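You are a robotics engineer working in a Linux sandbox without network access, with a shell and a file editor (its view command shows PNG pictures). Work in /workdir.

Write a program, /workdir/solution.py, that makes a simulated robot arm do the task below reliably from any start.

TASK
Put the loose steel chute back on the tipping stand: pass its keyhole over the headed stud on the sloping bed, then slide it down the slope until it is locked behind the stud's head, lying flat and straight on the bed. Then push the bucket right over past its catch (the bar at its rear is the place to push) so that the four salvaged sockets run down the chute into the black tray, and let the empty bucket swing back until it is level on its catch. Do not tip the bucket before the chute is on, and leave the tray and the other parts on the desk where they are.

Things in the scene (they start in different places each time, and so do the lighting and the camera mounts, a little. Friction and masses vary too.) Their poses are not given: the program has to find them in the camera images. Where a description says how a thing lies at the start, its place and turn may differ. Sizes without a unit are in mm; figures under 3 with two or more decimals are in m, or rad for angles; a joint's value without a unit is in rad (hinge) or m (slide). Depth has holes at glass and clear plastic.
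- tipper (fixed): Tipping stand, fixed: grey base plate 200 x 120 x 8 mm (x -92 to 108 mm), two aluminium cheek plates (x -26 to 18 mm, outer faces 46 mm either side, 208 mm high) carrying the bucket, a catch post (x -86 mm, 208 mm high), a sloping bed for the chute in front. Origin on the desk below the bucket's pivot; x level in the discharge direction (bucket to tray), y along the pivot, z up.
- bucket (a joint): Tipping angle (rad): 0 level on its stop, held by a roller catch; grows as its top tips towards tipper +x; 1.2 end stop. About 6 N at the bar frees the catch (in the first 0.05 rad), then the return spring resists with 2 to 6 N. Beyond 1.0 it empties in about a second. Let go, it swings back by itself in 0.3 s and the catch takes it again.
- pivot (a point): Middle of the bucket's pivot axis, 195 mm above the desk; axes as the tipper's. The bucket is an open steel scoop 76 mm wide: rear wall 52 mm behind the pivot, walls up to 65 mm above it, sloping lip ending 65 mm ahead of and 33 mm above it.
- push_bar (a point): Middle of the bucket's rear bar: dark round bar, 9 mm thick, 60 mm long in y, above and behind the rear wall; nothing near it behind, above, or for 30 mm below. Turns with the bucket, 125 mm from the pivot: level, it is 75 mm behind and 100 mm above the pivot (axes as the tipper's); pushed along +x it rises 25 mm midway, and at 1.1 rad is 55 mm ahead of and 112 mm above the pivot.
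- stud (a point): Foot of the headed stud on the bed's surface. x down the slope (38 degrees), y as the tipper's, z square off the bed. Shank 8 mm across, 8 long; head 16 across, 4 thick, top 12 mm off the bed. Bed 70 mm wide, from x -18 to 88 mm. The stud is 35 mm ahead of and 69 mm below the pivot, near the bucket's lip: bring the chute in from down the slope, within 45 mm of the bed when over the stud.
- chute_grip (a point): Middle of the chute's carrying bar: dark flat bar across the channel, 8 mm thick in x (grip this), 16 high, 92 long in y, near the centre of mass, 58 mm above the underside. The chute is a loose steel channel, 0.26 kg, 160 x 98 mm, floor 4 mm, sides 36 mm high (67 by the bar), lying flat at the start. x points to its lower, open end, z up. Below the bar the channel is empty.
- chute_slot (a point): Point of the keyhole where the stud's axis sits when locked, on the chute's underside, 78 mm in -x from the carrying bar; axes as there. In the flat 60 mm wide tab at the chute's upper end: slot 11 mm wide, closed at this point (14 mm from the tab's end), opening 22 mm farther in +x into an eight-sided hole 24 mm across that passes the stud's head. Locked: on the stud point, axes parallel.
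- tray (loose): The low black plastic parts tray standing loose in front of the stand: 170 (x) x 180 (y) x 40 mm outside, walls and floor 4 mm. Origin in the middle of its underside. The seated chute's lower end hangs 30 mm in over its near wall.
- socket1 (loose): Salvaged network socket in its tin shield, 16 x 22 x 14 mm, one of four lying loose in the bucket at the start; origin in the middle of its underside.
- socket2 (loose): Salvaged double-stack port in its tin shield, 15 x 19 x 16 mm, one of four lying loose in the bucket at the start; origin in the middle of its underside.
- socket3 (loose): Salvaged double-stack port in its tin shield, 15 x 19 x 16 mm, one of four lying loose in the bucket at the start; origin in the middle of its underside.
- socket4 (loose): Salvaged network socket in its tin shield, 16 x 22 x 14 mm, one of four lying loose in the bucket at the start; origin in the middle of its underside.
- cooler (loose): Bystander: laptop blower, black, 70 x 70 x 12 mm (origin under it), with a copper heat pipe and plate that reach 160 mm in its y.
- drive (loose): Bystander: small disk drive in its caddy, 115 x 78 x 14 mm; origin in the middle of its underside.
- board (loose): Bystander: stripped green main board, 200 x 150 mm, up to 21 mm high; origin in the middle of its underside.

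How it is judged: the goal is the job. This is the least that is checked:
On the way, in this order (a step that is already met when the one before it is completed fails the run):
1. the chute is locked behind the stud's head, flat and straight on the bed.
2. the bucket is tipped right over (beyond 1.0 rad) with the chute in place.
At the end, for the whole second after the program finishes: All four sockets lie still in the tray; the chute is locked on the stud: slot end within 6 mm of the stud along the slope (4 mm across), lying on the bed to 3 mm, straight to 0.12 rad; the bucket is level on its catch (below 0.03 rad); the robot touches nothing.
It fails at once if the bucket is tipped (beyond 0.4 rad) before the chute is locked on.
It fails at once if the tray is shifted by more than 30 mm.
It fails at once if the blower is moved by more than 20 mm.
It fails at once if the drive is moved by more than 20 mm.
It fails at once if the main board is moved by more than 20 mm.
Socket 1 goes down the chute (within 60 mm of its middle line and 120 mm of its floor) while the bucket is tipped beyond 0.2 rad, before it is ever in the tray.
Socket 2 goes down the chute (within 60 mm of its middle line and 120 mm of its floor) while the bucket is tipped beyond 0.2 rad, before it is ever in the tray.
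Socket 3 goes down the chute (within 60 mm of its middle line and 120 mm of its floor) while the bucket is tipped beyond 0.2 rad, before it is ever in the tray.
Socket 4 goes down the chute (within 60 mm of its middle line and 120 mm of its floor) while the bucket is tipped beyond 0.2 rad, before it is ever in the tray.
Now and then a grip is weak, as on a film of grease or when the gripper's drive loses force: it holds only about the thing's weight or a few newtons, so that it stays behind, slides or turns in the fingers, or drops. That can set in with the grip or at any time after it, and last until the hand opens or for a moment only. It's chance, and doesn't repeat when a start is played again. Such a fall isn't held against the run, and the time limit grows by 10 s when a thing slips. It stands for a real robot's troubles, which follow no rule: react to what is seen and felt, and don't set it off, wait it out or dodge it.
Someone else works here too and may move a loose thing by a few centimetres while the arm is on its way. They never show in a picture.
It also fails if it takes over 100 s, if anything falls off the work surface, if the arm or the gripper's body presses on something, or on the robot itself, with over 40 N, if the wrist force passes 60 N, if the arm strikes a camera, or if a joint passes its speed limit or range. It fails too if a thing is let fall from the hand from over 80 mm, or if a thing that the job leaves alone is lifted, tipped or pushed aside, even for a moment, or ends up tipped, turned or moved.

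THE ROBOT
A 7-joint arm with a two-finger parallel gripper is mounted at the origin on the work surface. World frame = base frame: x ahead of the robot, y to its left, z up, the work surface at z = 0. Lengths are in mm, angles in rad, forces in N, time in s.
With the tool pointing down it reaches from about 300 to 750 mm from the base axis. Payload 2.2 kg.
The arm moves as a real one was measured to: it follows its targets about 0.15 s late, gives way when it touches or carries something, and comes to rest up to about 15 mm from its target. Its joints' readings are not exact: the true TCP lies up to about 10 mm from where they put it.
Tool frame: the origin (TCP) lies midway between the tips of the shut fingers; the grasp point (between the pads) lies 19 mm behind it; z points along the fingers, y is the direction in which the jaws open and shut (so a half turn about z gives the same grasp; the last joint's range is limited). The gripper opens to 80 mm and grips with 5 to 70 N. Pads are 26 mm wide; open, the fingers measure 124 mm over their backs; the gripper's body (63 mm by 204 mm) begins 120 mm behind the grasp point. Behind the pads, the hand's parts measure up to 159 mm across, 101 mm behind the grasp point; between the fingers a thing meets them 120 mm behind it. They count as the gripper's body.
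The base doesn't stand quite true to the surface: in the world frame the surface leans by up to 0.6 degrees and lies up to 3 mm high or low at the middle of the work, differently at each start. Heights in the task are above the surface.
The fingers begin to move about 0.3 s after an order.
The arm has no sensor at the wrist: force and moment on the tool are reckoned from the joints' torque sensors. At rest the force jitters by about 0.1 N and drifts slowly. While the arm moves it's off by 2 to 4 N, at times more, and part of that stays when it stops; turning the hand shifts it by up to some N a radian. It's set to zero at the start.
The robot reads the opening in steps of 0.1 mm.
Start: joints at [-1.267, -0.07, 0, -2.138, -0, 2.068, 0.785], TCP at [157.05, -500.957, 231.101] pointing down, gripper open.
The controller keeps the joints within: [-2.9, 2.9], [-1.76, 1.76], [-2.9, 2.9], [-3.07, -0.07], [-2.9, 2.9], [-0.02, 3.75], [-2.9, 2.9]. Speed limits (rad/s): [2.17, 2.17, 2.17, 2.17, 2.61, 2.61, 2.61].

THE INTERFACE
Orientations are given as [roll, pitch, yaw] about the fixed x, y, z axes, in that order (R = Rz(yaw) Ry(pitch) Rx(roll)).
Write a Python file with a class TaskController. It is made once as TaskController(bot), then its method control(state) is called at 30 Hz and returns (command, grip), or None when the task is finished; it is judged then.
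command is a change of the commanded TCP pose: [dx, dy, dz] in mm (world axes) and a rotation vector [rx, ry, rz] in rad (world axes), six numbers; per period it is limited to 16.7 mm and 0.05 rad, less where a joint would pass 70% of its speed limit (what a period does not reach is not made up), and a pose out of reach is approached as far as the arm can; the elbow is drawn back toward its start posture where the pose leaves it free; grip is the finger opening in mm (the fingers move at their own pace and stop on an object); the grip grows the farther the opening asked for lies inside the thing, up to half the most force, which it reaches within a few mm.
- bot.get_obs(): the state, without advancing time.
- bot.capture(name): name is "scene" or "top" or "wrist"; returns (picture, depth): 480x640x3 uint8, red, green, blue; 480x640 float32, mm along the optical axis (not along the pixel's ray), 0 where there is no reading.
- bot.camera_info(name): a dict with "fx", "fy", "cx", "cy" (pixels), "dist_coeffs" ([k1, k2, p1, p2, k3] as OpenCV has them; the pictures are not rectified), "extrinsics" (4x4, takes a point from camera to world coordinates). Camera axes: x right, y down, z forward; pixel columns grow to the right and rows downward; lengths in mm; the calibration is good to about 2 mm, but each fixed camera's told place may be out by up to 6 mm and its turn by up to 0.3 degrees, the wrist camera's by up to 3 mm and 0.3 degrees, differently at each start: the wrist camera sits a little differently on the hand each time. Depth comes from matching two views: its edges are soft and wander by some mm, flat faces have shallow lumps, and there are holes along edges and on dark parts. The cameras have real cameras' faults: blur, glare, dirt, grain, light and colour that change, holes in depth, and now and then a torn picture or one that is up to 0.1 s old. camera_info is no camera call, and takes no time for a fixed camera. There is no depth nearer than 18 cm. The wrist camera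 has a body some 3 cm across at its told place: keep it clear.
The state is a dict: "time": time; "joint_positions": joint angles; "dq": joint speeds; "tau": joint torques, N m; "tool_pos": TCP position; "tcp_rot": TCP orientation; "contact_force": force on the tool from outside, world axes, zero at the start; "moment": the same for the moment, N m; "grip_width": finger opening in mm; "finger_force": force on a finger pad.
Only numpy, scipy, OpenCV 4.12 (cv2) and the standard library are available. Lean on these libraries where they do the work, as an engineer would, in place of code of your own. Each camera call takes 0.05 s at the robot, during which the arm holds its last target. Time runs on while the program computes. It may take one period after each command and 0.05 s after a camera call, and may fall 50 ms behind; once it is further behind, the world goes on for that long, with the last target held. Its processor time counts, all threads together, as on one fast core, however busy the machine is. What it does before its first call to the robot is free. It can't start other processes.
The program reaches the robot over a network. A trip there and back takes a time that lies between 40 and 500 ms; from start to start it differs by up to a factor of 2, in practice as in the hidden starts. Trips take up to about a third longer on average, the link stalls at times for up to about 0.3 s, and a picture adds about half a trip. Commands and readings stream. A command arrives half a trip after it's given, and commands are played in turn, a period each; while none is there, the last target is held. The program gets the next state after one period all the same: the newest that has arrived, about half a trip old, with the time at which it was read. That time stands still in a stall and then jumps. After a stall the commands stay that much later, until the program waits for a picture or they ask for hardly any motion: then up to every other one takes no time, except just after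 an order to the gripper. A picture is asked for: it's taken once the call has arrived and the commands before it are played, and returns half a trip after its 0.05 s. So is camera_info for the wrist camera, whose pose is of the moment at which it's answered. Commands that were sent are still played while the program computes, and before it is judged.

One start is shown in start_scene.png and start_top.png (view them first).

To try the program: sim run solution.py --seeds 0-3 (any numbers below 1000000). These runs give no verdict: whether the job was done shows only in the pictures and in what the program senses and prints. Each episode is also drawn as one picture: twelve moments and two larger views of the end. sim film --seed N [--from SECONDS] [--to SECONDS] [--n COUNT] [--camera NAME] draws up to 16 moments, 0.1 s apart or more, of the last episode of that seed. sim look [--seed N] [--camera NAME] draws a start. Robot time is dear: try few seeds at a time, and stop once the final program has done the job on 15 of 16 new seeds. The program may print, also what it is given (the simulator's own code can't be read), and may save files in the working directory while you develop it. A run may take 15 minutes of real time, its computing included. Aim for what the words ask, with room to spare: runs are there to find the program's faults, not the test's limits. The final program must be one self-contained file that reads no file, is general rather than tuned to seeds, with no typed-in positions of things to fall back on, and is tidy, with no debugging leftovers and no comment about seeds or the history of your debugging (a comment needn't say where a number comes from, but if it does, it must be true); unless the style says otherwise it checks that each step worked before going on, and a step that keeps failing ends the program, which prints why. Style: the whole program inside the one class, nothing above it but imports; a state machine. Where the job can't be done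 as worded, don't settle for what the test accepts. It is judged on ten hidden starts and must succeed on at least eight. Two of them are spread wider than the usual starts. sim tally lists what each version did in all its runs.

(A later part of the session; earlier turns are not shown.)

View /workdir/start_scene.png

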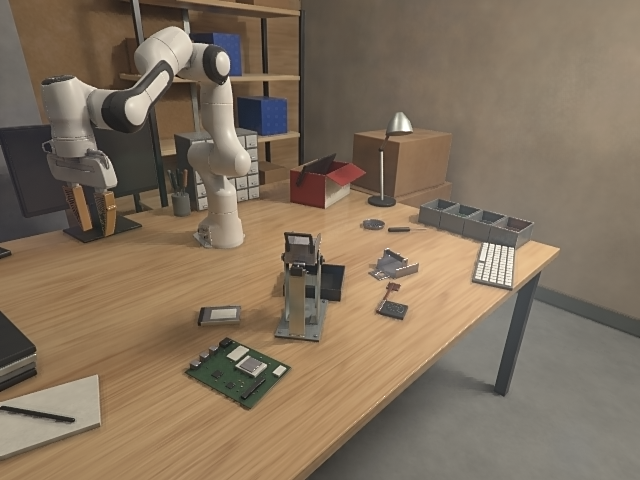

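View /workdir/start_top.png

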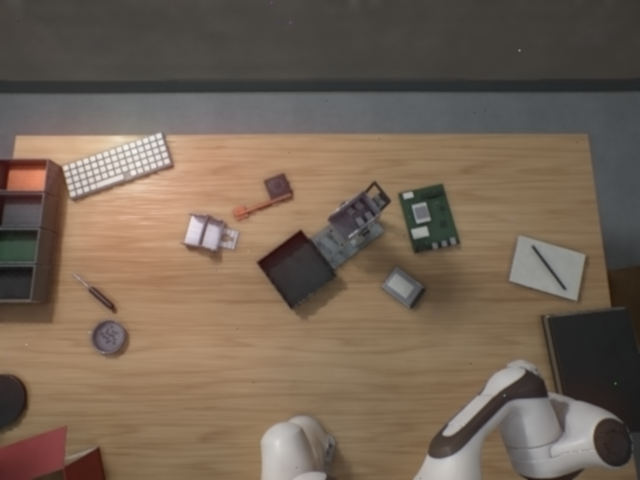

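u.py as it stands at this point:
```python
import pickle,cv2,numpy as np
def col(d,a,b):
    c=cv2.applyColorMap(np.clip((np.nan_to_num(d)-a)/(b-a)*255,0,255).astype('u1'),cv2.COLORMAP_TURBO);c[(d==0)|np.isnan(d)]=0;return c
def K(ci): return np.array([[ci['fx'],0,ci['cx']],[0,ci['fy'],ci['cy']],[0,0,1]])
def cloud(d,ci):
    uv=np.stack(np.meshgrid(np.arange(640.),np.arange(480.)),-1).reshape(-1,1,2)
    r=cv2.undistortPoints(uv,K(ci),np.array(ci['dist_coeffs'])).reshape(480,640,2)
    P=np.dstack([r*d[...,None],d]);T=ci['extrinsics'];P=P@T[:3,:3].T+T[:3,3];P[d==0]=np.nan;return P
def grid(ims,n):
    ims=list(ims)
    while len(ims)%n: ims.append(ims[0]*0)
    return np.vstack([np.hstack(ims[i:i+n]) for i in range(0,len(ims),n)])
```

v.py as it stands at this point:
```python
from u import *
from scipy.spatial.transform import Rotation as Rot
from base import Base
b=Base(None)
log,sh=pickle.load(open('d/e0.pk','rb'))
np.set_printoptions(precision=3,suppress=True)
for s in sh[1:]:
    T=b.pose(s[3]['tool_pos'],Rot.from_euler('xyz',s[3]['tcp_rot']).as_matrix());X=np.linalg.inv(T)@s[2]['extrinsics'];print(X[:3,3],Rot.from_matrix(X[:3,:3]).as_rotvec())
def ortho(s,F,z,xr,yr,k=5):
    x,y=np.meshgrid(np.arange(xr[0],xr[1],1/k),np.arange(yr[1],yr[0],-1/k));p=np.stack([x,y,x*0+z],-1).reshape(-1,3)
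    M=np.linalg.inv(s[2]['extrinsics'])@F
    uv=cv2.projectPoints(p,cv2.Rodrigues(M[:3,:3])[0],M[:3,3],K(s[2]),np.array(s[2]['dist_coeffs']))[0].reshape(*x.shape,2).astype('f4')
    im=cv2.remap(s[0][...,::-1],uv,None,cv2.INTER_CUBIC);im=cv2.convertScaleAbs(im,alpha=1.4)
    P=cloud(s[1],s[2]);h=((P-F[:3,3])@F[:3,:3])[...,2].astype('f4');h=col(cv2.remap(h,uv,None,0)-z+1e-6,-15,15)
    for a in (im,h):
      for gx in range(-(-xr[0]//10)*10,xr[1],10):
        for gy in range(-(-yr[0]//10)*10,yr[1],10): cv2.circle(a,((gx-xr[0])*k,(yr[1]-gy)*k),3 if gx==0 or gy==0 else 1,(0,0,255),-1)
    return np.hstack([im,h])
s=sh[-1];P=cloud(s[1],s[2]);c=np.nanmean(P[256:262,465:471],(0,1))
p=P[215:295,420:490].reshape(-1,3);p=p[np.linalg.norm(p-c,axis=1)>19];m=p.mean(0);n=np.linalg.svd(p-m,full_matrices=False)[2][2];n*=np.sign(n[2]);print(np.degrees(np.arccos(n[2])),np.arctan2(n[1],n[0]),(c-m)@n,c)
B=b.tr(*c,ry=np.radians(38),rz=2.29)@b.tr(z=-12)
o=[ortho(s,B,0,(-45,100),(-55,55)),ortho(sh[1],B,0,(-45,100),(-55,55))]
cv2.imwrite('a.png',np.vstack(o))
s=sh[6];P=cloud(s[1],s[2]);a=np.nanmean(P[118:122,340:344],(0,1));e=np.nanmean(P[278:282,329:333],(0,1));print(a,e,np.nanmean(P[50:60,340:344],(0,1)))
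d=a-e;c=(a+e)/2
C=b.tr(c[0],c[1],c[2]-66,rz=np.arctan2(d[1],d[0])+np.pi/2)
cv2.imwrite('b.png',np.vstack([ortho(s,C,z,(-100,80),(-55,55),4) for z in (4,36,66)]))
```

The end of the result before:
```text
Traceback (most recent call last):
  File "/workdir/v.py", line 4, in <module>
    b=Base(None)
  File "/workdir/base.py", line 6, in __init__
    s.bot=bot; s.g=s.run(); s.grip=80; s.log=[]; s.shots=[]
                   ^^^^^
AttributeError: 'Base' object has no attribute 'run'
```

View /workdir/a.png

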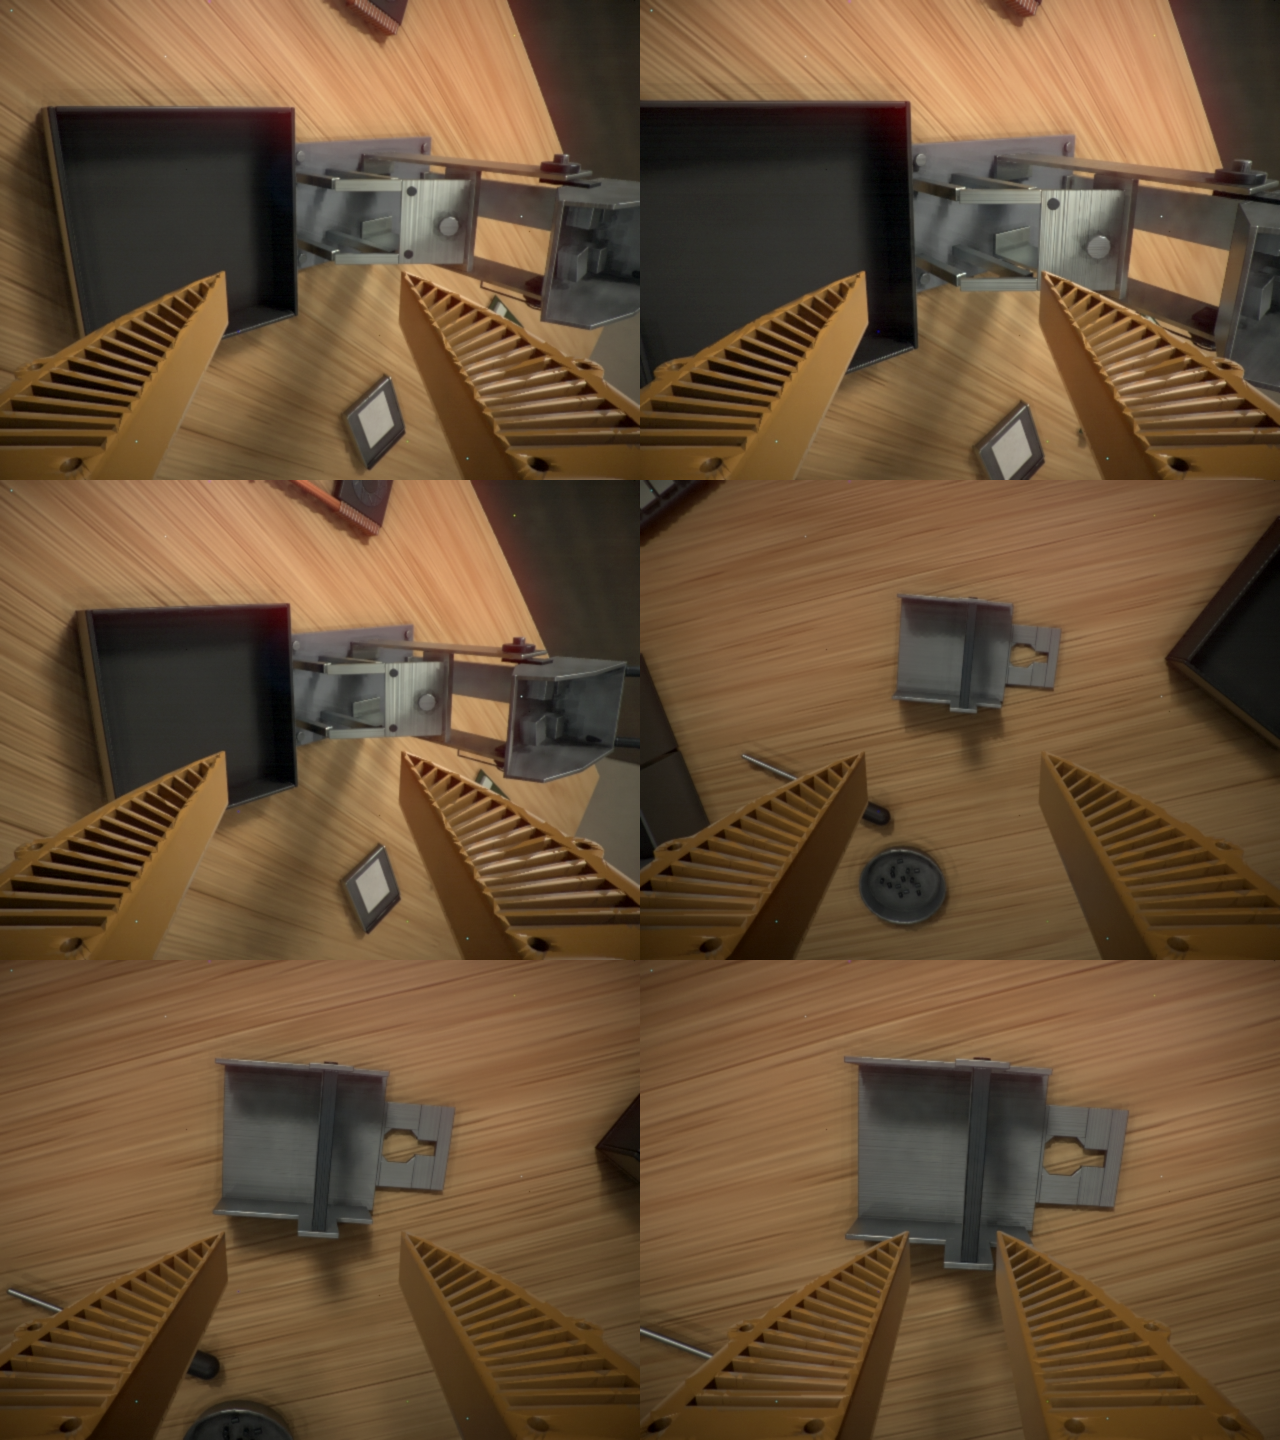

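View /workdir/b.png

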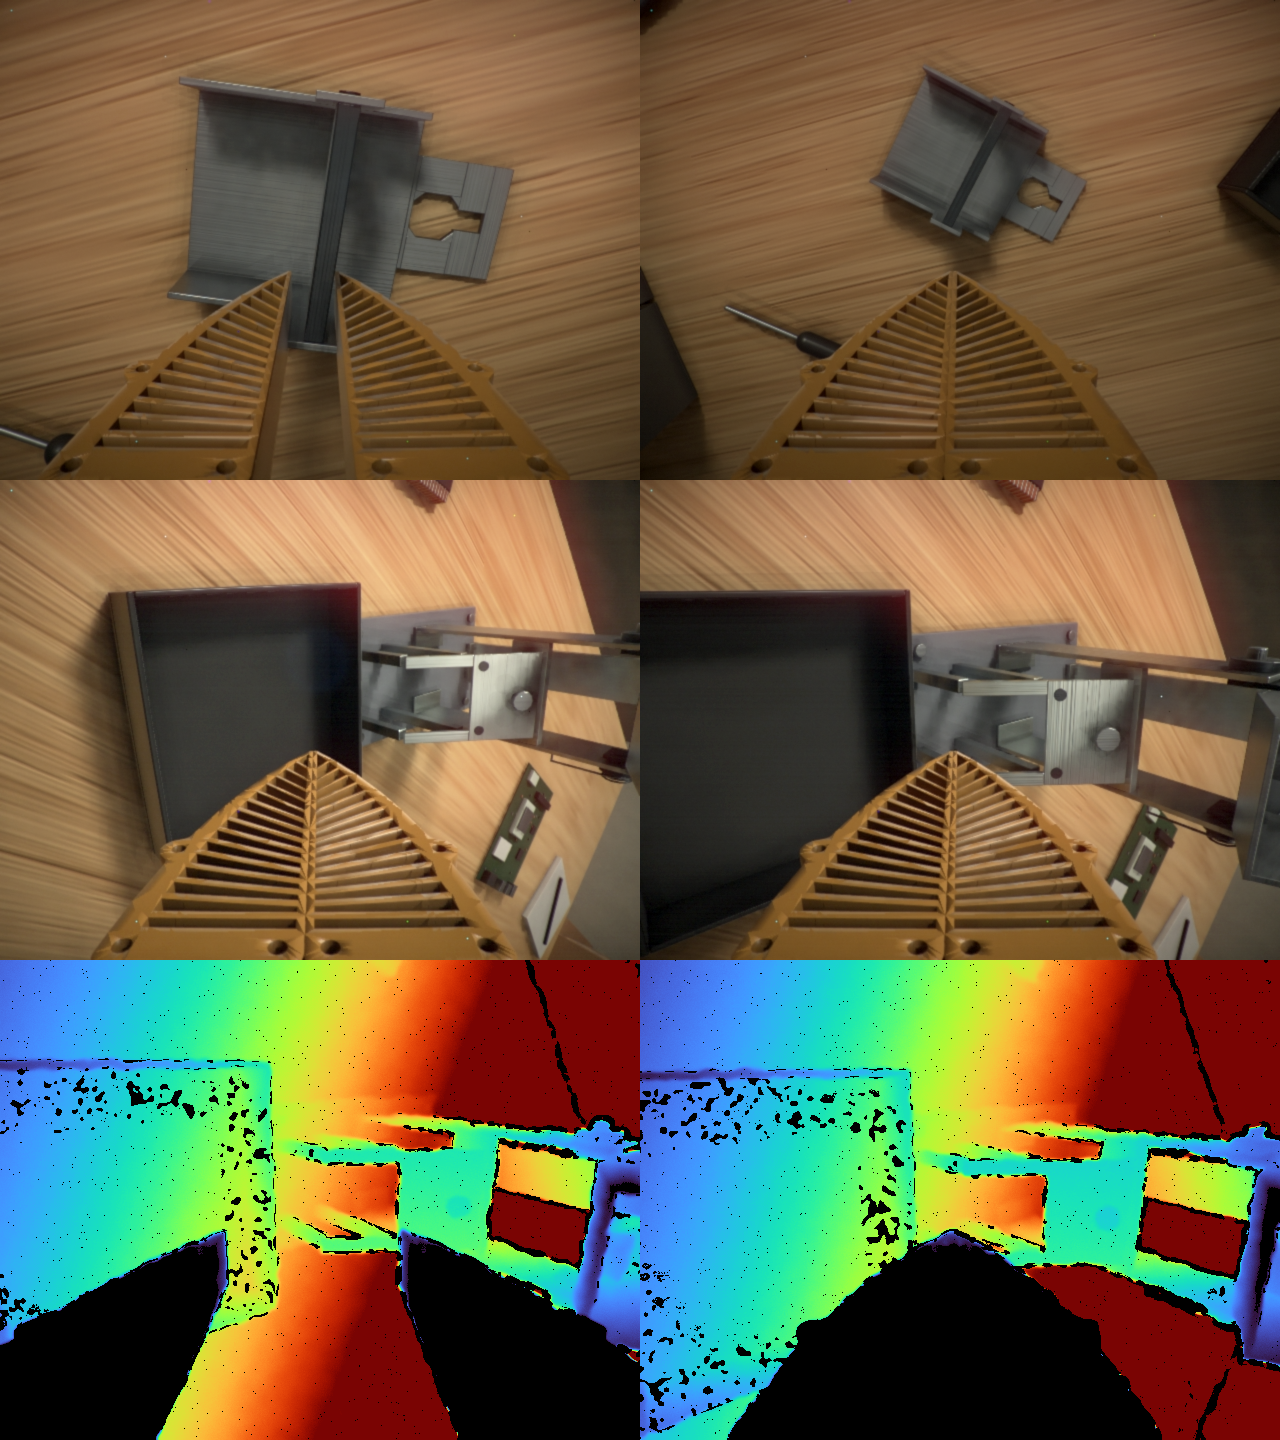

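```bash
cd /workdir; sed -i 's/b=Base(None)/b=Base.__new__(Base)/' v.py; python3 v.py
```

```text
[  72.738    2.029 -184.961] [-0.197 -0.197  1.563]
[  72.743    2.034 -184.965] [-0.197 -0.197  1.563]
[  72.735    2.046 -184.944] [-0.197 -0.197  1.563]
[  72.728    2.019 -184.987] [-0.197 -0.197  1.563]
[  72.764    2.039 -184.969] [-0.197 -0.197  1.563]
[  72.741    2.02  -184.971] [-0.197 -0.197  1.563]
[  72.741    2.027 -184.97 ] [-0.197 -0.197  1.563]
[  72.75     2.031 -184.973] [-0.197 -0.197  1.563]
[  72.732    2.01  -184.948] [-0.197 -0.197  1.563]
[  72.73     2.02  -184.948] [-0.197 -0.197  1.563]
37.690506853592325 2.3415390806904686 12.261295829690594 [595.424  13.95  136.82 ]
[589.535 440.35   70.65 ] [518.16  463.641  69.634] [625.885 428.085   4.848]
```

View /workdir/a.png

View /workdir/b.png

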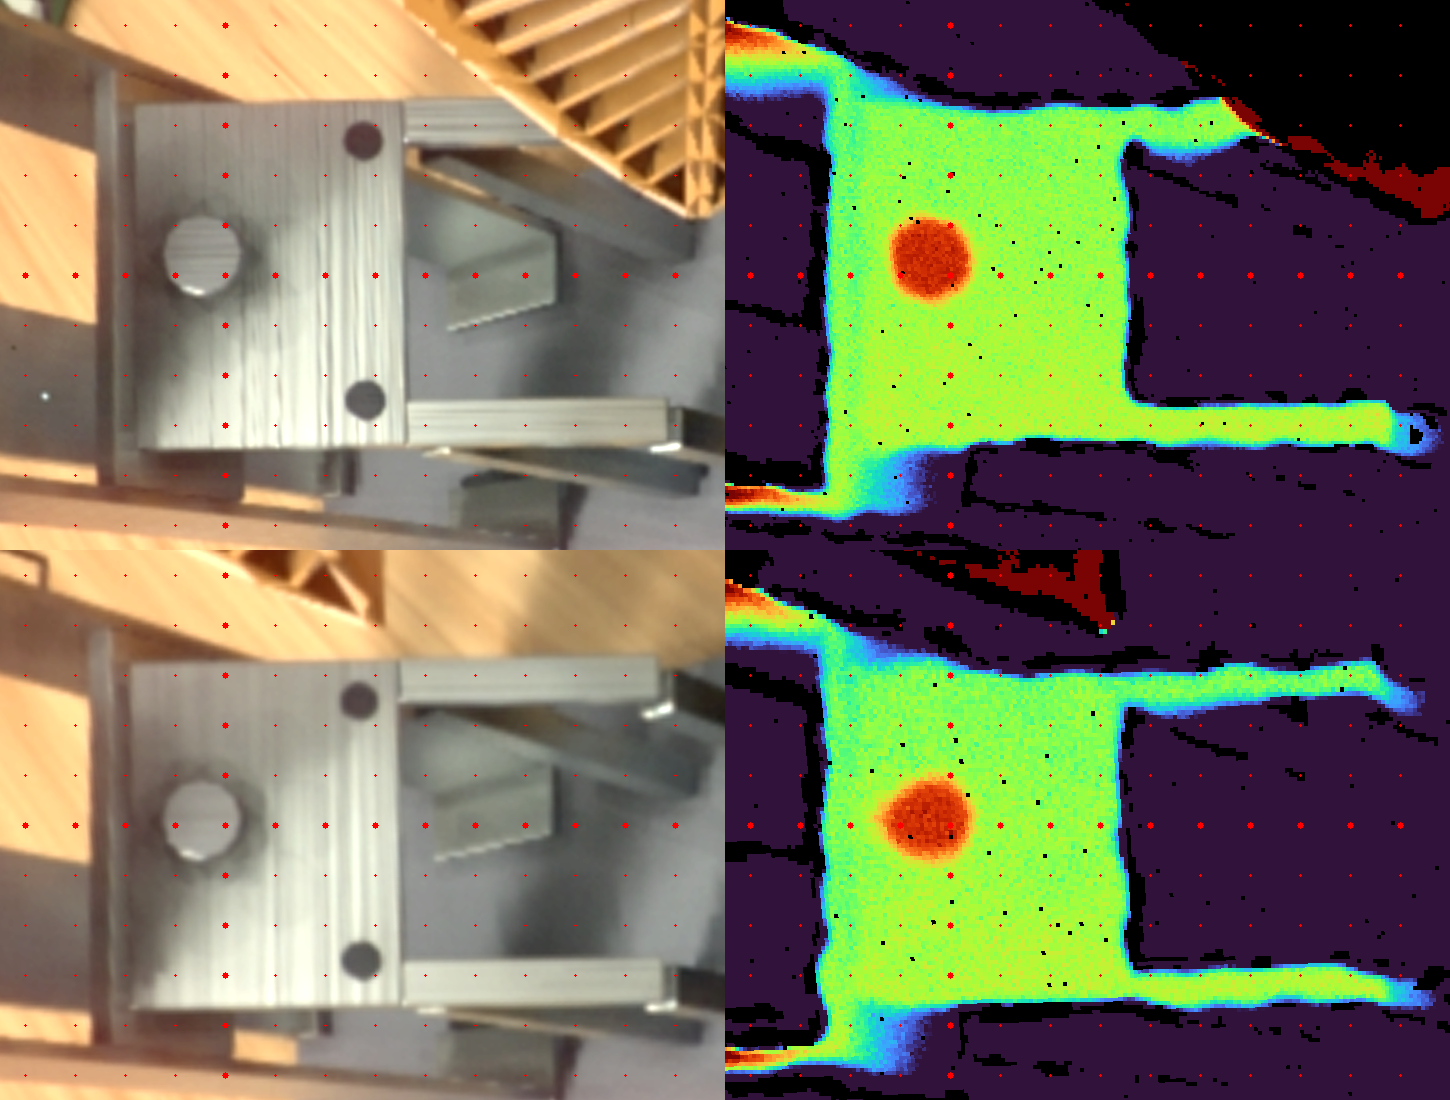

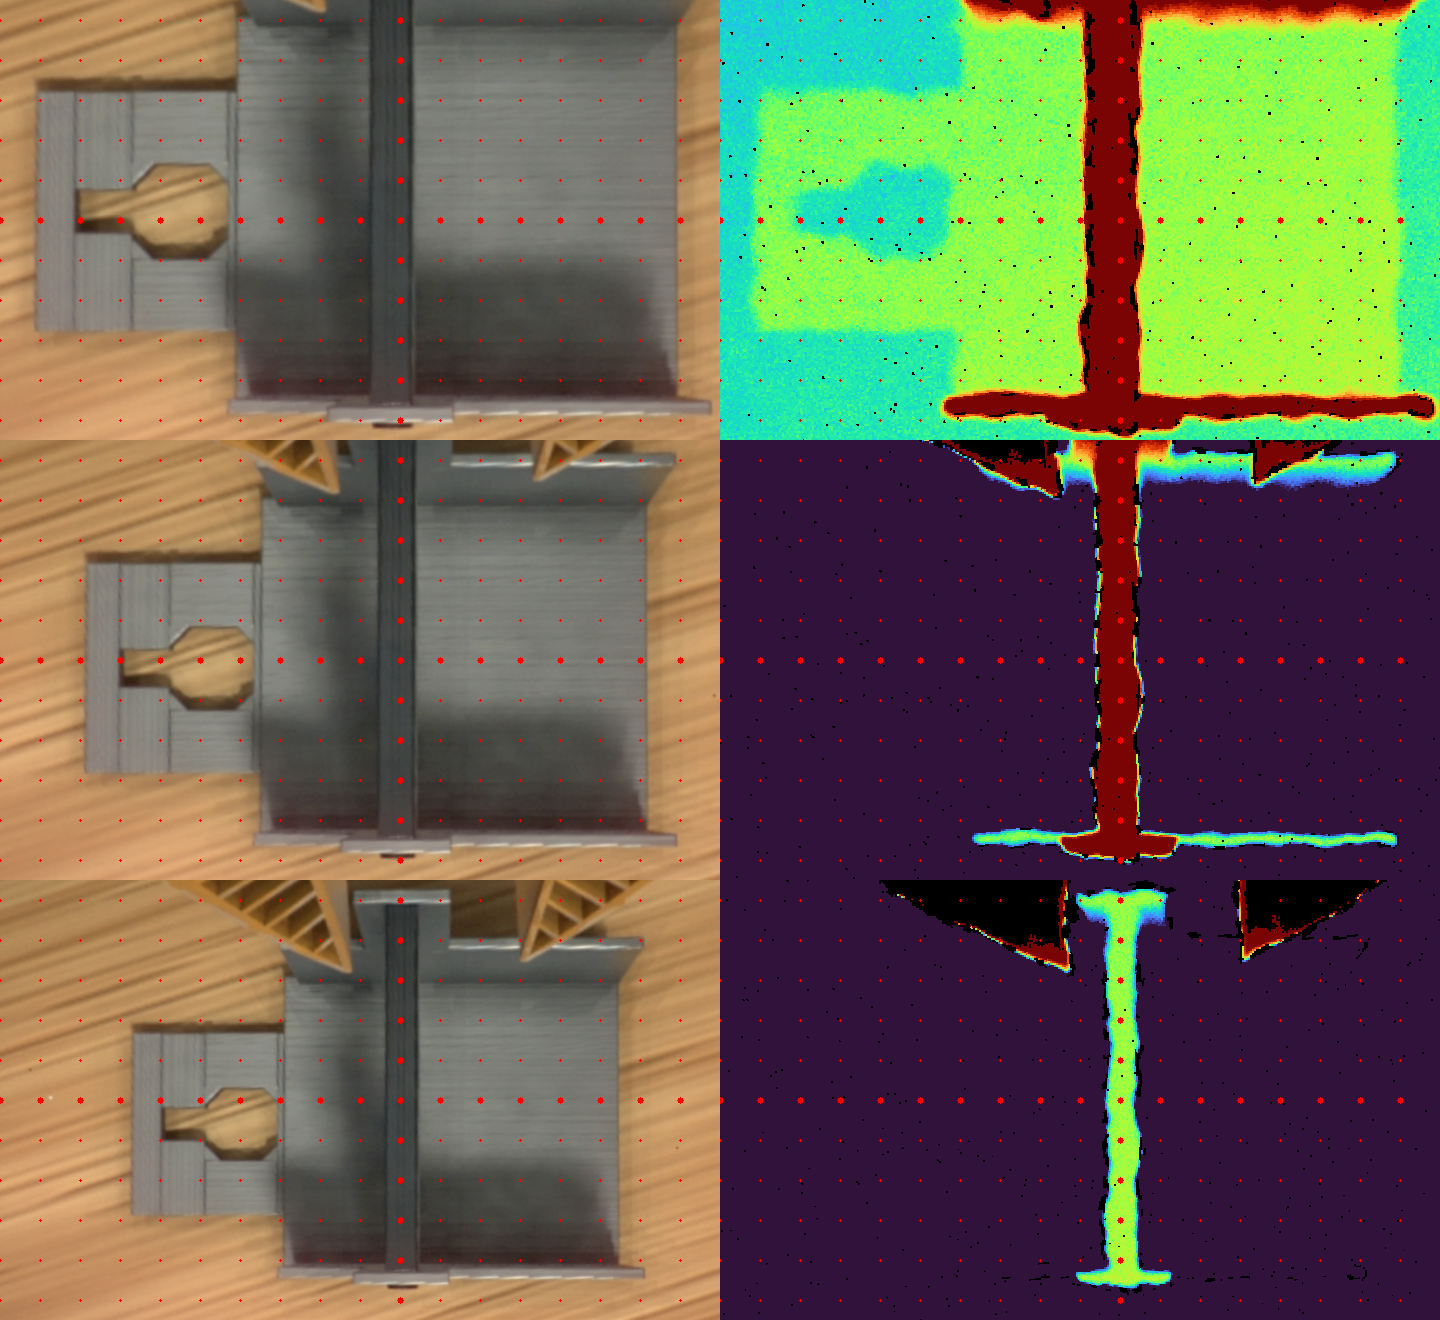

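```bash
cd /workdir; cat > solution.py <<'E'
"""Hang the chute on the tipping stand, then tip the bucket's sockets down it into the tray."""
from collections import Counter, deque
from itertools import product
from types import SimpleNamespace

import cv2
import numpy as np
from numpy.linalg import inv, norm
from scipy import ndimage
from scipy.optimize import differential_evolution
from scipy.spatial.transform import Rotation


class TaskController:
    """A state machine. Each state is a generator that yields once a period and returns the next state.

    Poses are 4x4 matrices, in mm. The bed's frame is the stud point, the bucket's is the pivot,
    and the chute's lies on its underside below the carrying bar.
    """

    RATE = 30
    SLOPE = np.radians(38)
    STUD = (35, 0, 126)             # in the tipper's frame
    PIVOT = (0, 0, 195)
    PUSH_BAR = (-75, 0, 100)        # in the bucket's frame
    SLOT_X, HOLE_X = -78, -56       # in the chute's frame
    GRIP_Z = 33                     # height of the finger tips over the chute's underside
    CARRY_Z = 62                    # height of the chute's underside on its way, above the tray's walls
    OPENING = 40

    class Dropped(Exception):
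        """The chute has left the fingers."""

    class GiveUp(Exception):
        """The job cannot go on."""

    def __init__(self, bot):
        self.bot = bot
        self.models = {"chute": self.chute_model(), "bed": self.bed_model(), "stud": self.stud_model()}
        self.hand = self.frame(rx=np.pi, rz=-np.pi / 2)     # jaws along x, camera on the -y side
        self.lenses = {}

    # ---------------------------------------------------------------- poses

    @staticmethod
    def frame(x=0, y=0, z=0, rx=0, ry=0, rz=0):
        pose = np.eye(4)
        pose[:3, :3] = Rotation.from_euler("xyz", [rx, ry, rz]).as_matrix()
        pose[:3, 3] = x, y, z
        return pose

    @staticmethod
    def gap(goal, pose):
        """The shift and the rotation vector, in world axes, that take pose to goal."""
        turn = Rotation.from_matrix(goal[:3, :3] @ pose[:3, :3].T).as_rotvec()
        return np.r_[goal[:3, 3] - pose[:3, 3], turn]

    @staticmethod
    def shifted(pose, step):
        moved = pose.copy()
        moved[:3, 3] += step[:3]
        moved[:3, :3] = Rotation.from_rotvec(step[3:]).as_matrix() @ pose[:3, :3]
        return moved

    @staticmethod
    def apply(pose, points):
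        return np.asarray(points) @ pose[:3, :3].T + pose[:3, 3]

    @staticmethod
    def heading(pose):
        return np.arctan2(pose[1, 0], pose[0, 0])

    # ---------------------------------------------------------------- part models
    # solid: points on faces seen from above; free: points in the air just beside those faces;
    # edges: points on outlines, each with the outline's direction.

    @staticmethod
    def patch(xs, ys, z):
        return np.array([(x, y, z) for x in xs for y in ys], float)

    @staticmethod
    def circle(x, y, radius, z, count):
        angle = (np.arange(count + 1) + 0.5) * 2 * np.pi / count
        return np.c_[x + radius * np.cos(angle), y + radius * np.sin(angle), np.full(count + 1, z)]

    @staticmethod
    def model(solid, free, outlines):
        edges, along = [], []
        for outline in outlines:
            corners = np.array(outline, float)
            for a, b in zip(corners, corners[1:]):
                count = max(1, round(norm(b - a) / 7))
                edges += [a + (b - a) * (i + 0.5) / count for i in range(count)]
                along += [(b - a) / norm(b - a)] * count
        return SimpleNamespace(solid=np.vstack(solid), free=np.vstack(free),
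                               edges=np.array(edges), along=np.array(along))

    def chute_model(self):
        patch, span = self.patch, np.linspace
        wall = [-38, -29, -20, 20, 31, 42, 53, 64]
        solid = [patch([-34, -22, 22, 35, 48, 62], span(-34, 34, 5), 4),
                 patch(span(-87, -48, 5), [-25, -18, 18, 25], 4), patch([-87], [-9, 0, 9], 4),
                 patch([0], span(-42, 42, 22), 66), patch(wall, [-47.5, 47.5], 36)]
        free = [patch([-11, 11], span(-36, 36, 8), 66), patch([-6, 0, 6], [-57, 57], 66),
                patch(wall[::2], [-55, 55], 36), patch(span(-88, -50, 5), [-34, 34], 4),
                patch([-96], span(-24, 24, 5), 4), patch([72], span(-36, 36, 6), 4),
                self.circle(self.HOLE_X, 0, 7, 4, 6)[1:], patch([-76, -71], [0], 4)]
        outlines = [[(68, -46, 4), (68, 46, 4)], [(-92, -30, 4), (-92, 30, 4)],
                    [(-82, -5.5, 4), (-82, 5.5, 4)], [(-44, -5, 4), (-44, 5, 4)]]
        for s in (-1, 1):
            outlines += [[(-92, 30 * s, 4), (-42, 30 * s, 4), (-42, 46 * s, 4)],
                         [(x, y * s, 4) for x, y in
                          ((-82, 5.5), (-67.5, 5.5), (-61, 12), (-51, 12), (-44, 5))],
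                         [(4 * s, -46, 66), (4 * s, 46, 66)],
                         [(-42, 49 * s, 36), (-14, 49 * s, 36)], [(14, 49 * s, 36), (68, 49 * s, 36)]]
        return self.model(solid, free, outlines)

    def stud_model(self):
        solid = [self.circle(0, 0, 5.5, 12, 12)[1:], self.circle(0, 0, 2.5, 12, 6)[1:]]
        return self.model(solid, [self.circle(0, 0, 10, 12, 16)[1:]], [self.circle(0, 0, 8, 12, 24)])

    def bed_model(self):
        patch, span, stud = self.patch, np.linspace, self.stud_model()
        solid = [stud.solid, patch(span(-14, 31, 5), [-30, -20, 20, 30], 0),
                 patch([17, 31], [-10, 0, 10], 0), patch(span(42, 83, 6), [-30.5, 30.5], 0)]
        free = [stud.free, patch(span(5, 83, 8), [-40, 40], 0), patch(span(46, 83, 4), [-20, 20], 0),
                patch([41], span(-18, 18, 5), 0)]
        outlines = [self.circle(0, 0, 8, 12, 24), [(36, -26, 0), (36, 26, 0)]]
        for s in (-1, 1):
            outlines += [[(-18, 35 * s, 0), (88, 35 * s, 0), (88, 26 * s, 0), (36, 26 * s, 0)],
                         self.circle(28, 26 * s, 4, 0, 8)]
        return self.model(solid, free, outlines)

    # ---------------------------------------------------------------- seeing

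    def add_lens(self, name, info):
        matrix = np.array([[info["fx"], 0, info["cx"]], [0, info["fy"], info["cy"]], [0, 0, 1]])
        maps = cv2.initUndistortRectifyMap(matrix, np.array(info["dist_coeffs"]), None, matrix,
                                           (640, 480), cv2.CV_32FC1)
        columns, rows = np.meshgrid(np.arange(640), np.arange(480))
        rays = np.dstack([columns, rows, np.ones_like(rows)]) @ inv(matrix).T
        self.lenses[name] = SimpleNamespace(matrix=matrix, maps=maps, rays=rays)

    def make_view(self, name, picture, depth, pose, opening):
        """Rectified depth (NaN where unknown) and a contrast-normalised tensor of the colour edges."""
        lens = self.lenses[name]
        depth = cv2.remap(depth, *lens.maps, cv2.INTER_NEAREST)
        depth = cv2.medianBlur(depth, 3)
        depth[depth == 0] = np.nan
        colour = np.sqrt(cv2.remap(picture, *lens.maps, cv2.INTER_LINEAR).astype(np.float32))
        colour = cv2.GaussianBlur(colour, (0, 0), 1.0)
        gx, gy = (cv2.Sobel(colour, -1, *order, scale=1 / 8) for order in ((1, 0), (0, 1)))
        total = np.ones((1, 3), np.float32)
        xx, xy, yy = (cv2.transform(a * b, total) for a, b in ((gx, gx), (gx, gy), (gy, gy)))
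        scale = 1 / (cv2.dilate(xx + yy, np.ones((5, 5))) + 0.02)
        tensor = cv2.merge([xx * scale, xy * scale, yy * scale])
        if name == "wrist":
            fingers = [(15, s * (opening / 2 + y), z) for s in (-1, 1)
                       for y, z in ((2, 2), (44, -85), (44, -125))]
            pixels = self.apply(inv(self.mount), fingers) @ lens.matrix.T
            hull = cv2.convexHull((pixels[:, :2] / pixels[:, 2:]).astype(np.int32))
            hidden = cv2.fillConvexPoly(np.zeros(depth.shape, np.uint8), hull, 1) > 0
            depth[hidden], tensor[hidden] = np.nan, np.nan
        return SimpleNamespace(depth=depth, tensor=tensor, pose=pose, lens=lens,
                               project=lens.matrix @ inv(pose)[:3])

    def cloud(self, view):
        return self.apply(view.pose, view.lens.rays * view.depth[..., None])

    @staticmethod
    def evidence(view, model, poses, slack, use_edges=True):
        """For each pose and each model point, how well the view agrees: up to 1, NaN if it cannot tell."""
        matrices = (view.project @ poses).astype(np.float32)

        def pixels(points):
            p = matrices[:, :, :3] @ points.T.astype(np.float32) + matrices[:, :, 3:]
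            return p[:, 0] / p[:, 2], p[:, 1] / p[:, 2], p[:, 2]

        def behind(u, v, z):
            return (cv2.remap(view.depth, u, v, cv2.INTER_NEAREST, borderValue=np.nan) - z) / slack

        r = behind(*pixels(model.solid))
        solid = np.where(r < -4, np.nan, 1 / (1 + r * r) - np.clip(r / 4 - 0.4, 0, 0.5))
        r = behind(*pixels(model.free))
        free = np.where(r < -4, np.nan, np.clip(r - 0.5, -0.5, 1))
        if not use_edges:
            return solid, free
        u, v, z = pixels(model.edges)
        du, dv, _ = pixels(model.edges + model.along)
        du, dv = du - u, dv - v
        xx, xy, yy = cv2.split(cv2.remap(view.tensor, u, v, cv2.INTER_LINEAR))
        edge = (xx * dv * dv - 2 * xy * du * dv + yy * du * du) / (du * du + dv * dv + 1e-6)
        return solid, free, np.where(behind(u, v, z) < -3, np.nan, edge)

    def score(self, *args):
        return sum(np.nan_to_num(part, nan=0.1).mean(axis=1) for part in self.evidence(*args))

    def fit(self, view, name, guess, shift, turn=(0, 0, 0), slack=2.0):
        """Best pose of a part within +-shift along and +-turn about its own axes from the guess."""
        model = self.models[name]
        limits = np.r_[np.broadcast_to(shift, 3), np.broadcast_to(turn, 3)]
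        loose = limits > 0

        def poses(values):
            steps = np.zeros((values.shape[1], 6))
            steps[:, loose] = values.T
            local = np.tile(np.eye(4), (len(steps), 1, 1))
            local[:, :3, :3] = Rotation.from_rotvec(steps[:, 3:]).as_matrix()
            local[:, :3, 3] = steps[:, :3]
            return guess @ local

        best = differential_evolution(
            lambda values: -self.score(view, model, poses(values), slack),
            np.c_[-limits, limits][loose], x0=np.zeros(loose.sum()), popsize=12, maxiter=60, tol=0.003,
            mutation=(0.4, 0.9), recombination=0.9, vectorized=True, updating="deferred", polish=False)
        pose = poses(best.x[:, None])
        parts = self.evidence(view, model, pose, slack)
        agreement = [np.nansum(part) / max(np.isfinite(part).sum(), 0.3 * part.size) for part in parts]
        return SimpleNamespace(pose=pose[0], score=-best.fun, agreement=np.array(agreement))

    def find_stand(self, view):
        """The tipper's rough pose from above: the bucket is the tall blob, and highest at its rear."""
        points = self.cloud(view)
        x, y, z = points.transpose(2, 0, 1)
        tall = (x > 330) & (x < 900) & (abs(y) < 500) & (z > 170) & (z < 320)
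        labels, count = ndimage.label(ndimage.binary_dilation(tall, iterations=3))
        blobs = [points[tall & (labels == i + 1)] for i in range(count)]
        blobs = [b for b in blobs if len(b) > 300 and np.ptp(b[:, :2], axis=0).max() < 230]
        if not blobs:
            return None
        blob = max(blobs, key=len)
        middle = blob.mean(axis=0)
        axis = np.linalg.svd(blob[:, :2] - middle[:2], full_matrices=False)[2][0]
        highest = blob[blob[:, 2] > np.percentile(blob[:, 2], 90)].mean(axis=0)
        axis *= np.sign(axis @ (middle - highest)[:2])
        return self.frame(*(middle[:2] + 10 * axis), 0, rz=np.arctan2(axis[1], axis[0]))

    def chute_guesses(self, view, tilted, count):
        """Likely poses of the chute: its carrying bar is tried on every thin ridge in the depth picture."""
        points = self.cloud(view)
        depth = np.nan_to_num(view.depth)
        size = 2 * round(16 * view.lens.matrix[0, 0] / (view.pose[2, 3] - 60)) + 1
        ridge = cv2.morphologyEx(depth, cv2.MORPH_CLOSE, np.ones((size, size))) - view.depth > 32
        points = points[ridge]
        reach = norm(points[:, :2], axis=1)
        points = points[(points[:, 2] > 45) & (points[:, 2] < (170 if tilted else 85))
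                        & (points[:, 0] > 150) & (reach > 280) & (reach < 850)]
        _, first = np.unique(np.round(points / 7), axis=0, return_index=True)
        points = points[first]
        if not len(points):
            return []
        rolls, pitches = ([-0.4, 0, 0.4], np.arange(-3, 4) * 0.24) if tilted else ([0], [0])
        angles = list(product(rolls, pitches, np.radians(np.arange(0, 360, 10))))
        turns = Rotation.from_euler("xyz", angles).as_matrix()
        full = self.models["chute"]
        sparse = SimpleNamespace(solid=full.solid[::3], free=full.free[::3]) if tilted else full
        ranked = []
        for point in points:
            poses = np.tile(np.eye(4), (len(turns), 1, 1))
            poses[:, :3, :3], poses[:, :3, 3] = turns, point - 66 * turns[:, :, 2]
            scores = self.score(view, sparse, poses, 7.0, False)
            ranked.append((scores.max(), poses[scores.argmax()]))
        guesses = []
        for _, pose in sorted(ranked, key=lambda entry: -entry[0]):
            if len(guesses) < count and all(norm(pose[:3, 3] - g[:3, 3]) > 30 for g in guesses):
                guesses.append(pose)
        return guesses

    def search_chute(self, view, tilted, slack=2.0):
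        turn = (0.3, 0.25, 0.15) if tilted else (0.03, 0.03, 0.15)
        fits = [self.fit(view, "chute", guess @ self.frame(rz=flip), 15, turn, slack)
                for guess in self.chute_guesses(view, tilted, 2) for flip in (0, np.pi)]
        return max(fits, key=lambda fit: fit.score, default=None)
E
cat > t1.py <<'E'
from u import *
import time
from solution import TaskController as TC
np.set_printoptions(precision=2,suppress=True,linewidth=200)
c=TC(None)
def draw(im,v,name,pose):
    im=cv2.remap(im[...,::-1].copy(),*v.lens.maps,1);im=cv2.resize(im,None,fx=2,fy=2)
    im[cv2.resize(np.isnan(v.tensor[...,0]).astype('u1'),None,fx=2,fy=2)>0]//=2
    p=c.apply(pose,c.models[name].edges)@v.project[:,:3].T+v.project[:,3]
    for q in p: cv2.circle(im,tuple(np.round(q[:2]/q[2]*2+.5).astype(int)),1,(0,255,0),-1)
    return im
if __name__=='__main__':
  ims=[]
  for i in range(12):
    o=pickle.load(open(f'd/p{i}.pk','rb'));im,d,ci=o['top'];c.add_lens('top',ci);t=time.time()
    v=c.make_view('top',im,d,ci['extrinsics'],80);S=c.find_stand(v);f=c.search_chute(v,False,6.)
    print(i,S[:2,3],np.degrees(c.heading(S)).round(),f.pose[:3,3],np.degrees(c.heading(f.pose)).round(),f.score,f.agreement,time.time()-t)
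  log,sh=pickle.load(open('d/e0.pk','rb'));ci=sh[0][2];c.add_lens('top',ci);S=c.find_stand(c.make_view('top',*sh[0][:2],ci['extrinsics'],0))
  for k,s in enumerate(sh[1:]):
    ci=s[2];c.add_lens('wrist',ci);c.mount=np.linalg.inv(c.frame(*s[3]['tool_pos'],*s[3]['tcp_rot']))@ci['extrinsics']
    t=time.time();v=c.make_view('wrist',s[0],s[1],ci['extrinsics'],s[3]['grip_width']);print(time.time()-t)
    for r in range(3):
      t=time.time()
      if k in(0,1,2,8,9): n='bed';f=c.fit(v,n,S@c.frame(35,0,126,ry=c.SLOPE),30,(.15,.03,.15))
      else: n='chute';f=c.search_chute(v,r==2)
      print(k,n,f.pose[:3,3],f.pose[:3,0]*100,f.pose[:3,2]*100,round(f.score,2),f.agreement,round(time.time()-t,2))
    ims.append(draw(s[0],v,n,f.pose)[100:800,300:1100])
  cv2.imwrite('a.png',grid([ims[i] for i in (0,9,4,6)],2))
E
OMP_NUM_THREADS=1 python3 t1.py
```

```text
0 [ 625.63 -230.15] 113.0 [ 569.78 -172.3     6.37] 24.0 1.2312484979629517 [0.35 0.86 0.22] 0.3080768585205078
1 [ 551.18 -144.86] 108.0 [ 500.73 -105.88    1.56] 18.0 1.233899474143982 [0.28 0.99 0.28] 0.2929060459136963
2 [617.14  -9.3 ] 130.0 [552.5   18.16  -0.41] 53.0 1.2312560081481934 [0.41 0.9  0.24] 0.3931753635406494
3 [616.37 -70.77] 127.0 [561.65 -34.83   7.95] 4.0 1.1215696334838867 [0.16 0.95 0.18] 0.33080554008483887
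4 [567.49 -30.22] 109.0 [516.13  22.07   3.31] 18.0 1.2259697914123535 [0.21 0.96 0.28] 0.4033548831939697
5 [ 636.7  -106.12] 115.0 [583.49 -39.78  13.06] 14.0 1.1504865884780884 [0.21 0.91 0.19] 0.32185864448547363
6 [ 573.9  -145.82] 120.0 [ 509.81 -102.81    5.13] 18.0 1.1704843044281006 [0.22 0.96 0.21] 0.26904940605163574
7 [ 611.53 -201.16] 117.0 [ 559.89 -159.82    6.18] 18.0 1.172527551651001 [0.29 0.85 0.27] 0.3555622100830078
8 [565.63 -88.76] 129.0 [489.73 -45.45   5.33] 38.0 1.196889877319336 [0.3  0.87 0.25] 0.38432788848876953
9 [ 649.62 -132.86] 131.0 [577.71 -93.97   2.3 ] 42.0 1.2130649089813232 [0.3  0.84 0.28] 0.4040486812591553
10 [ 575.11 -100.99] 119.0 [517.76 -48.22  14.77] 26.0 1.252070665359497 [0.3  0.94 0.25] 0.33759403228759766
11 [546.01 -65.89] 113.0 [491.98 -10.62   5.82] 31.0 1.1484951972961426 [0.22 0.92 0.21] 0.29204487800598145
0.02228569984436035
0 bed [602.45   8.31 127.74] [-52.81  58.71 -61.35] [-43.08  43.73  78.94] 2.43 [0.94 1.   0.7 ] 0.06
0 bed [602.4    8.33 127.81] [-52.66  58.53 -61.66] [-43.12  44.11  78.71] 2.43 [0.94 1.   0.69] 0.05
0 bed [602.4    8.29 127.7 ] [-52.88  59.08 -60.94] [-42.78  43.46  79.25] 2.43 [0.93 1.   0.7 ] 0.05
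0.018936872482299805
1 bed [601.03   7.95 127.61] [-53.22  58.97 -60.75] [-42.41  43.53  79.41] 1.97 [0.95 1.   0.65] 0.05
1 bed [601.06   7.93 127.6 ] [-53.24  59.01 -60.7 ] [-42.32  43.55  79.45] 1.97 [0.95 1.   0.66] 0.04
1 bed [600.98   7.9  127.61] [-53.04  59.1  -60.78] [-42.45  43.55  79.38] 1.97 [0.95 1.   0.66] 0.04
0.019128799438476562
2 bed [603.38   8.58 128.33] [-52.9   58.42 -61.55] [-43.22  43.87  78.79] 2.4 [0.91 0.98 0.68] 0.05
2 bed [603.32   8.66 128.41] [-52.81  58.35 -61.7 ] [-43.5   43.81  78.67] 2.39 [0.91 0.98 0.68] 0.06
2 bed [603.44   8.6  128.35] [-53.15  58.17 -61.58] [-43.17  43.95  78.77] 2.4 [0.91 0.98 0.68] 0.04
0.02084803581237793
3 chute [556.36 452.9    2.68] [31.33 94.96  0.59] [-1.37 -0.17 99.99] 2.31 [0.74 1.   0.58] 0.21
3 chute [556.4  452.87   2.68] [31.39 94.94  0.53] [-1.28 -0.13 99.99] 2.31 [0.74 0.99 0.58] 0.19
3 chute [556.54 452.71   2.56] [31.61 94.87  0.55] [-1.43 -0.1  99.99] 2.31 [0.75 0.99 0.58] 0.44
0.018849611282348633
4 chute [553.44 453.57   3.2 ] [31.42 94.94  0.63] [-1.6  -0.13 99.99] 2.31 [0.85 1.   0.62] 0.21
4 chute [553.41 453.59   3.24] [31.39 94.94  0.47] [-1.48 -0.01 99.99] 2.31 [0.85 1.   0.62] 0.2
4 chute [553.43 453.6    3.43] [31.5  94.91  0.47] [-1.53  0.01 99.99] 2.31 [0.85 1.   0.63] 0.4
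0.02426457405090332
5 chute [551.61 454.04   3.67] [30.71 95.17  0.82] [-1.34 -0.43 99.99] 2.16 [0.9  1.   0.62] 0.24
5 chute [552.03 453.84   3.56] [31.14 95.02  0.63] [ -0.33  -0.55 100.  ] 2.17 [0.87 1.   0.63] 0.18
5 chute [552.28 453.68   3.67] [31.46 94.92  0.53] [-1.54 -0.05 99.99] 2.17 [0.88 1.   0.63] 0.53
0.02412557601928711
6 chute [573.76 468.59 -26.43] [-92.12  38.9   -0.63] [ 0.3   2.34 99.97] 0.78 [-0.03  1.    0.29] 0.2
6 chute [570.09 469.94 -26.43] [ 92.28 -38.51   0.97] [ 0.11  2.79 99.96] 0.74 [-0.07  1.    0.25] 0.15
6 chute [547.29 436.87 -10.93] [ 48.61  82.08 -29.99] [13.88 26.63 95.38] 1.01 [0.09 0.96 0.2 ] 0.42
0.0223846435546875
7 chute [572.   454.85   3.55] [66.99 74.24  1.21] [-1.44 -0.34 99.99] 2.4 [0.77 1.   0.63] 0.24
7 chute [572.12 454.87   3.46] [66.95 74.28  1.21] [-1.67 -0.13 99.99] 2.4 [0.78 1.   0.63] 0.24
7 chute [572.11 454.93   3.47] [67.02 74.21  1.17] [-1.69 -0.05 99.99] 2.4 [0.78 1.   0.62] 0.59
0.02894902229309082
8 bed [601.56   8.62 127.14] [-53.09  58.62 -61.2 ] [-43.21  43.4   79.05] 2.65 [0.95 1.   0.74] 0.05
8 bed [601.59   8.63 127.32] [-53.07  58.47 -61.36] [-43.2   43.63  78.94] 2.65 [0.95 1.   0.75] 0.05
8 bed [601.54   8.61 127.24] [-53.02  58.55 -61.33] [-43.3   43.49  78.95] 2.66 [0.95 1.   0.74] 0.04
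0.01977705955505371
9 bed [600.6    8.01 127.49] [-53.34  58.62 -60.98] [-42.01  44.21  79.25] 2.33 [0.95 1.   0.67] 0.04
9 bed [600.44   8.   127.22] [-53.33  58.62 -60.99] [-42.23  44.02  79.24] 2.33 [0.96 1.   0.66] 0.05
9 bed [600.37   8.04 127.29] [-53.36  58.71 -60.87] [-41.91  44.16  79.33] 2.33 [0.96 1.   0.67] 0.05
```

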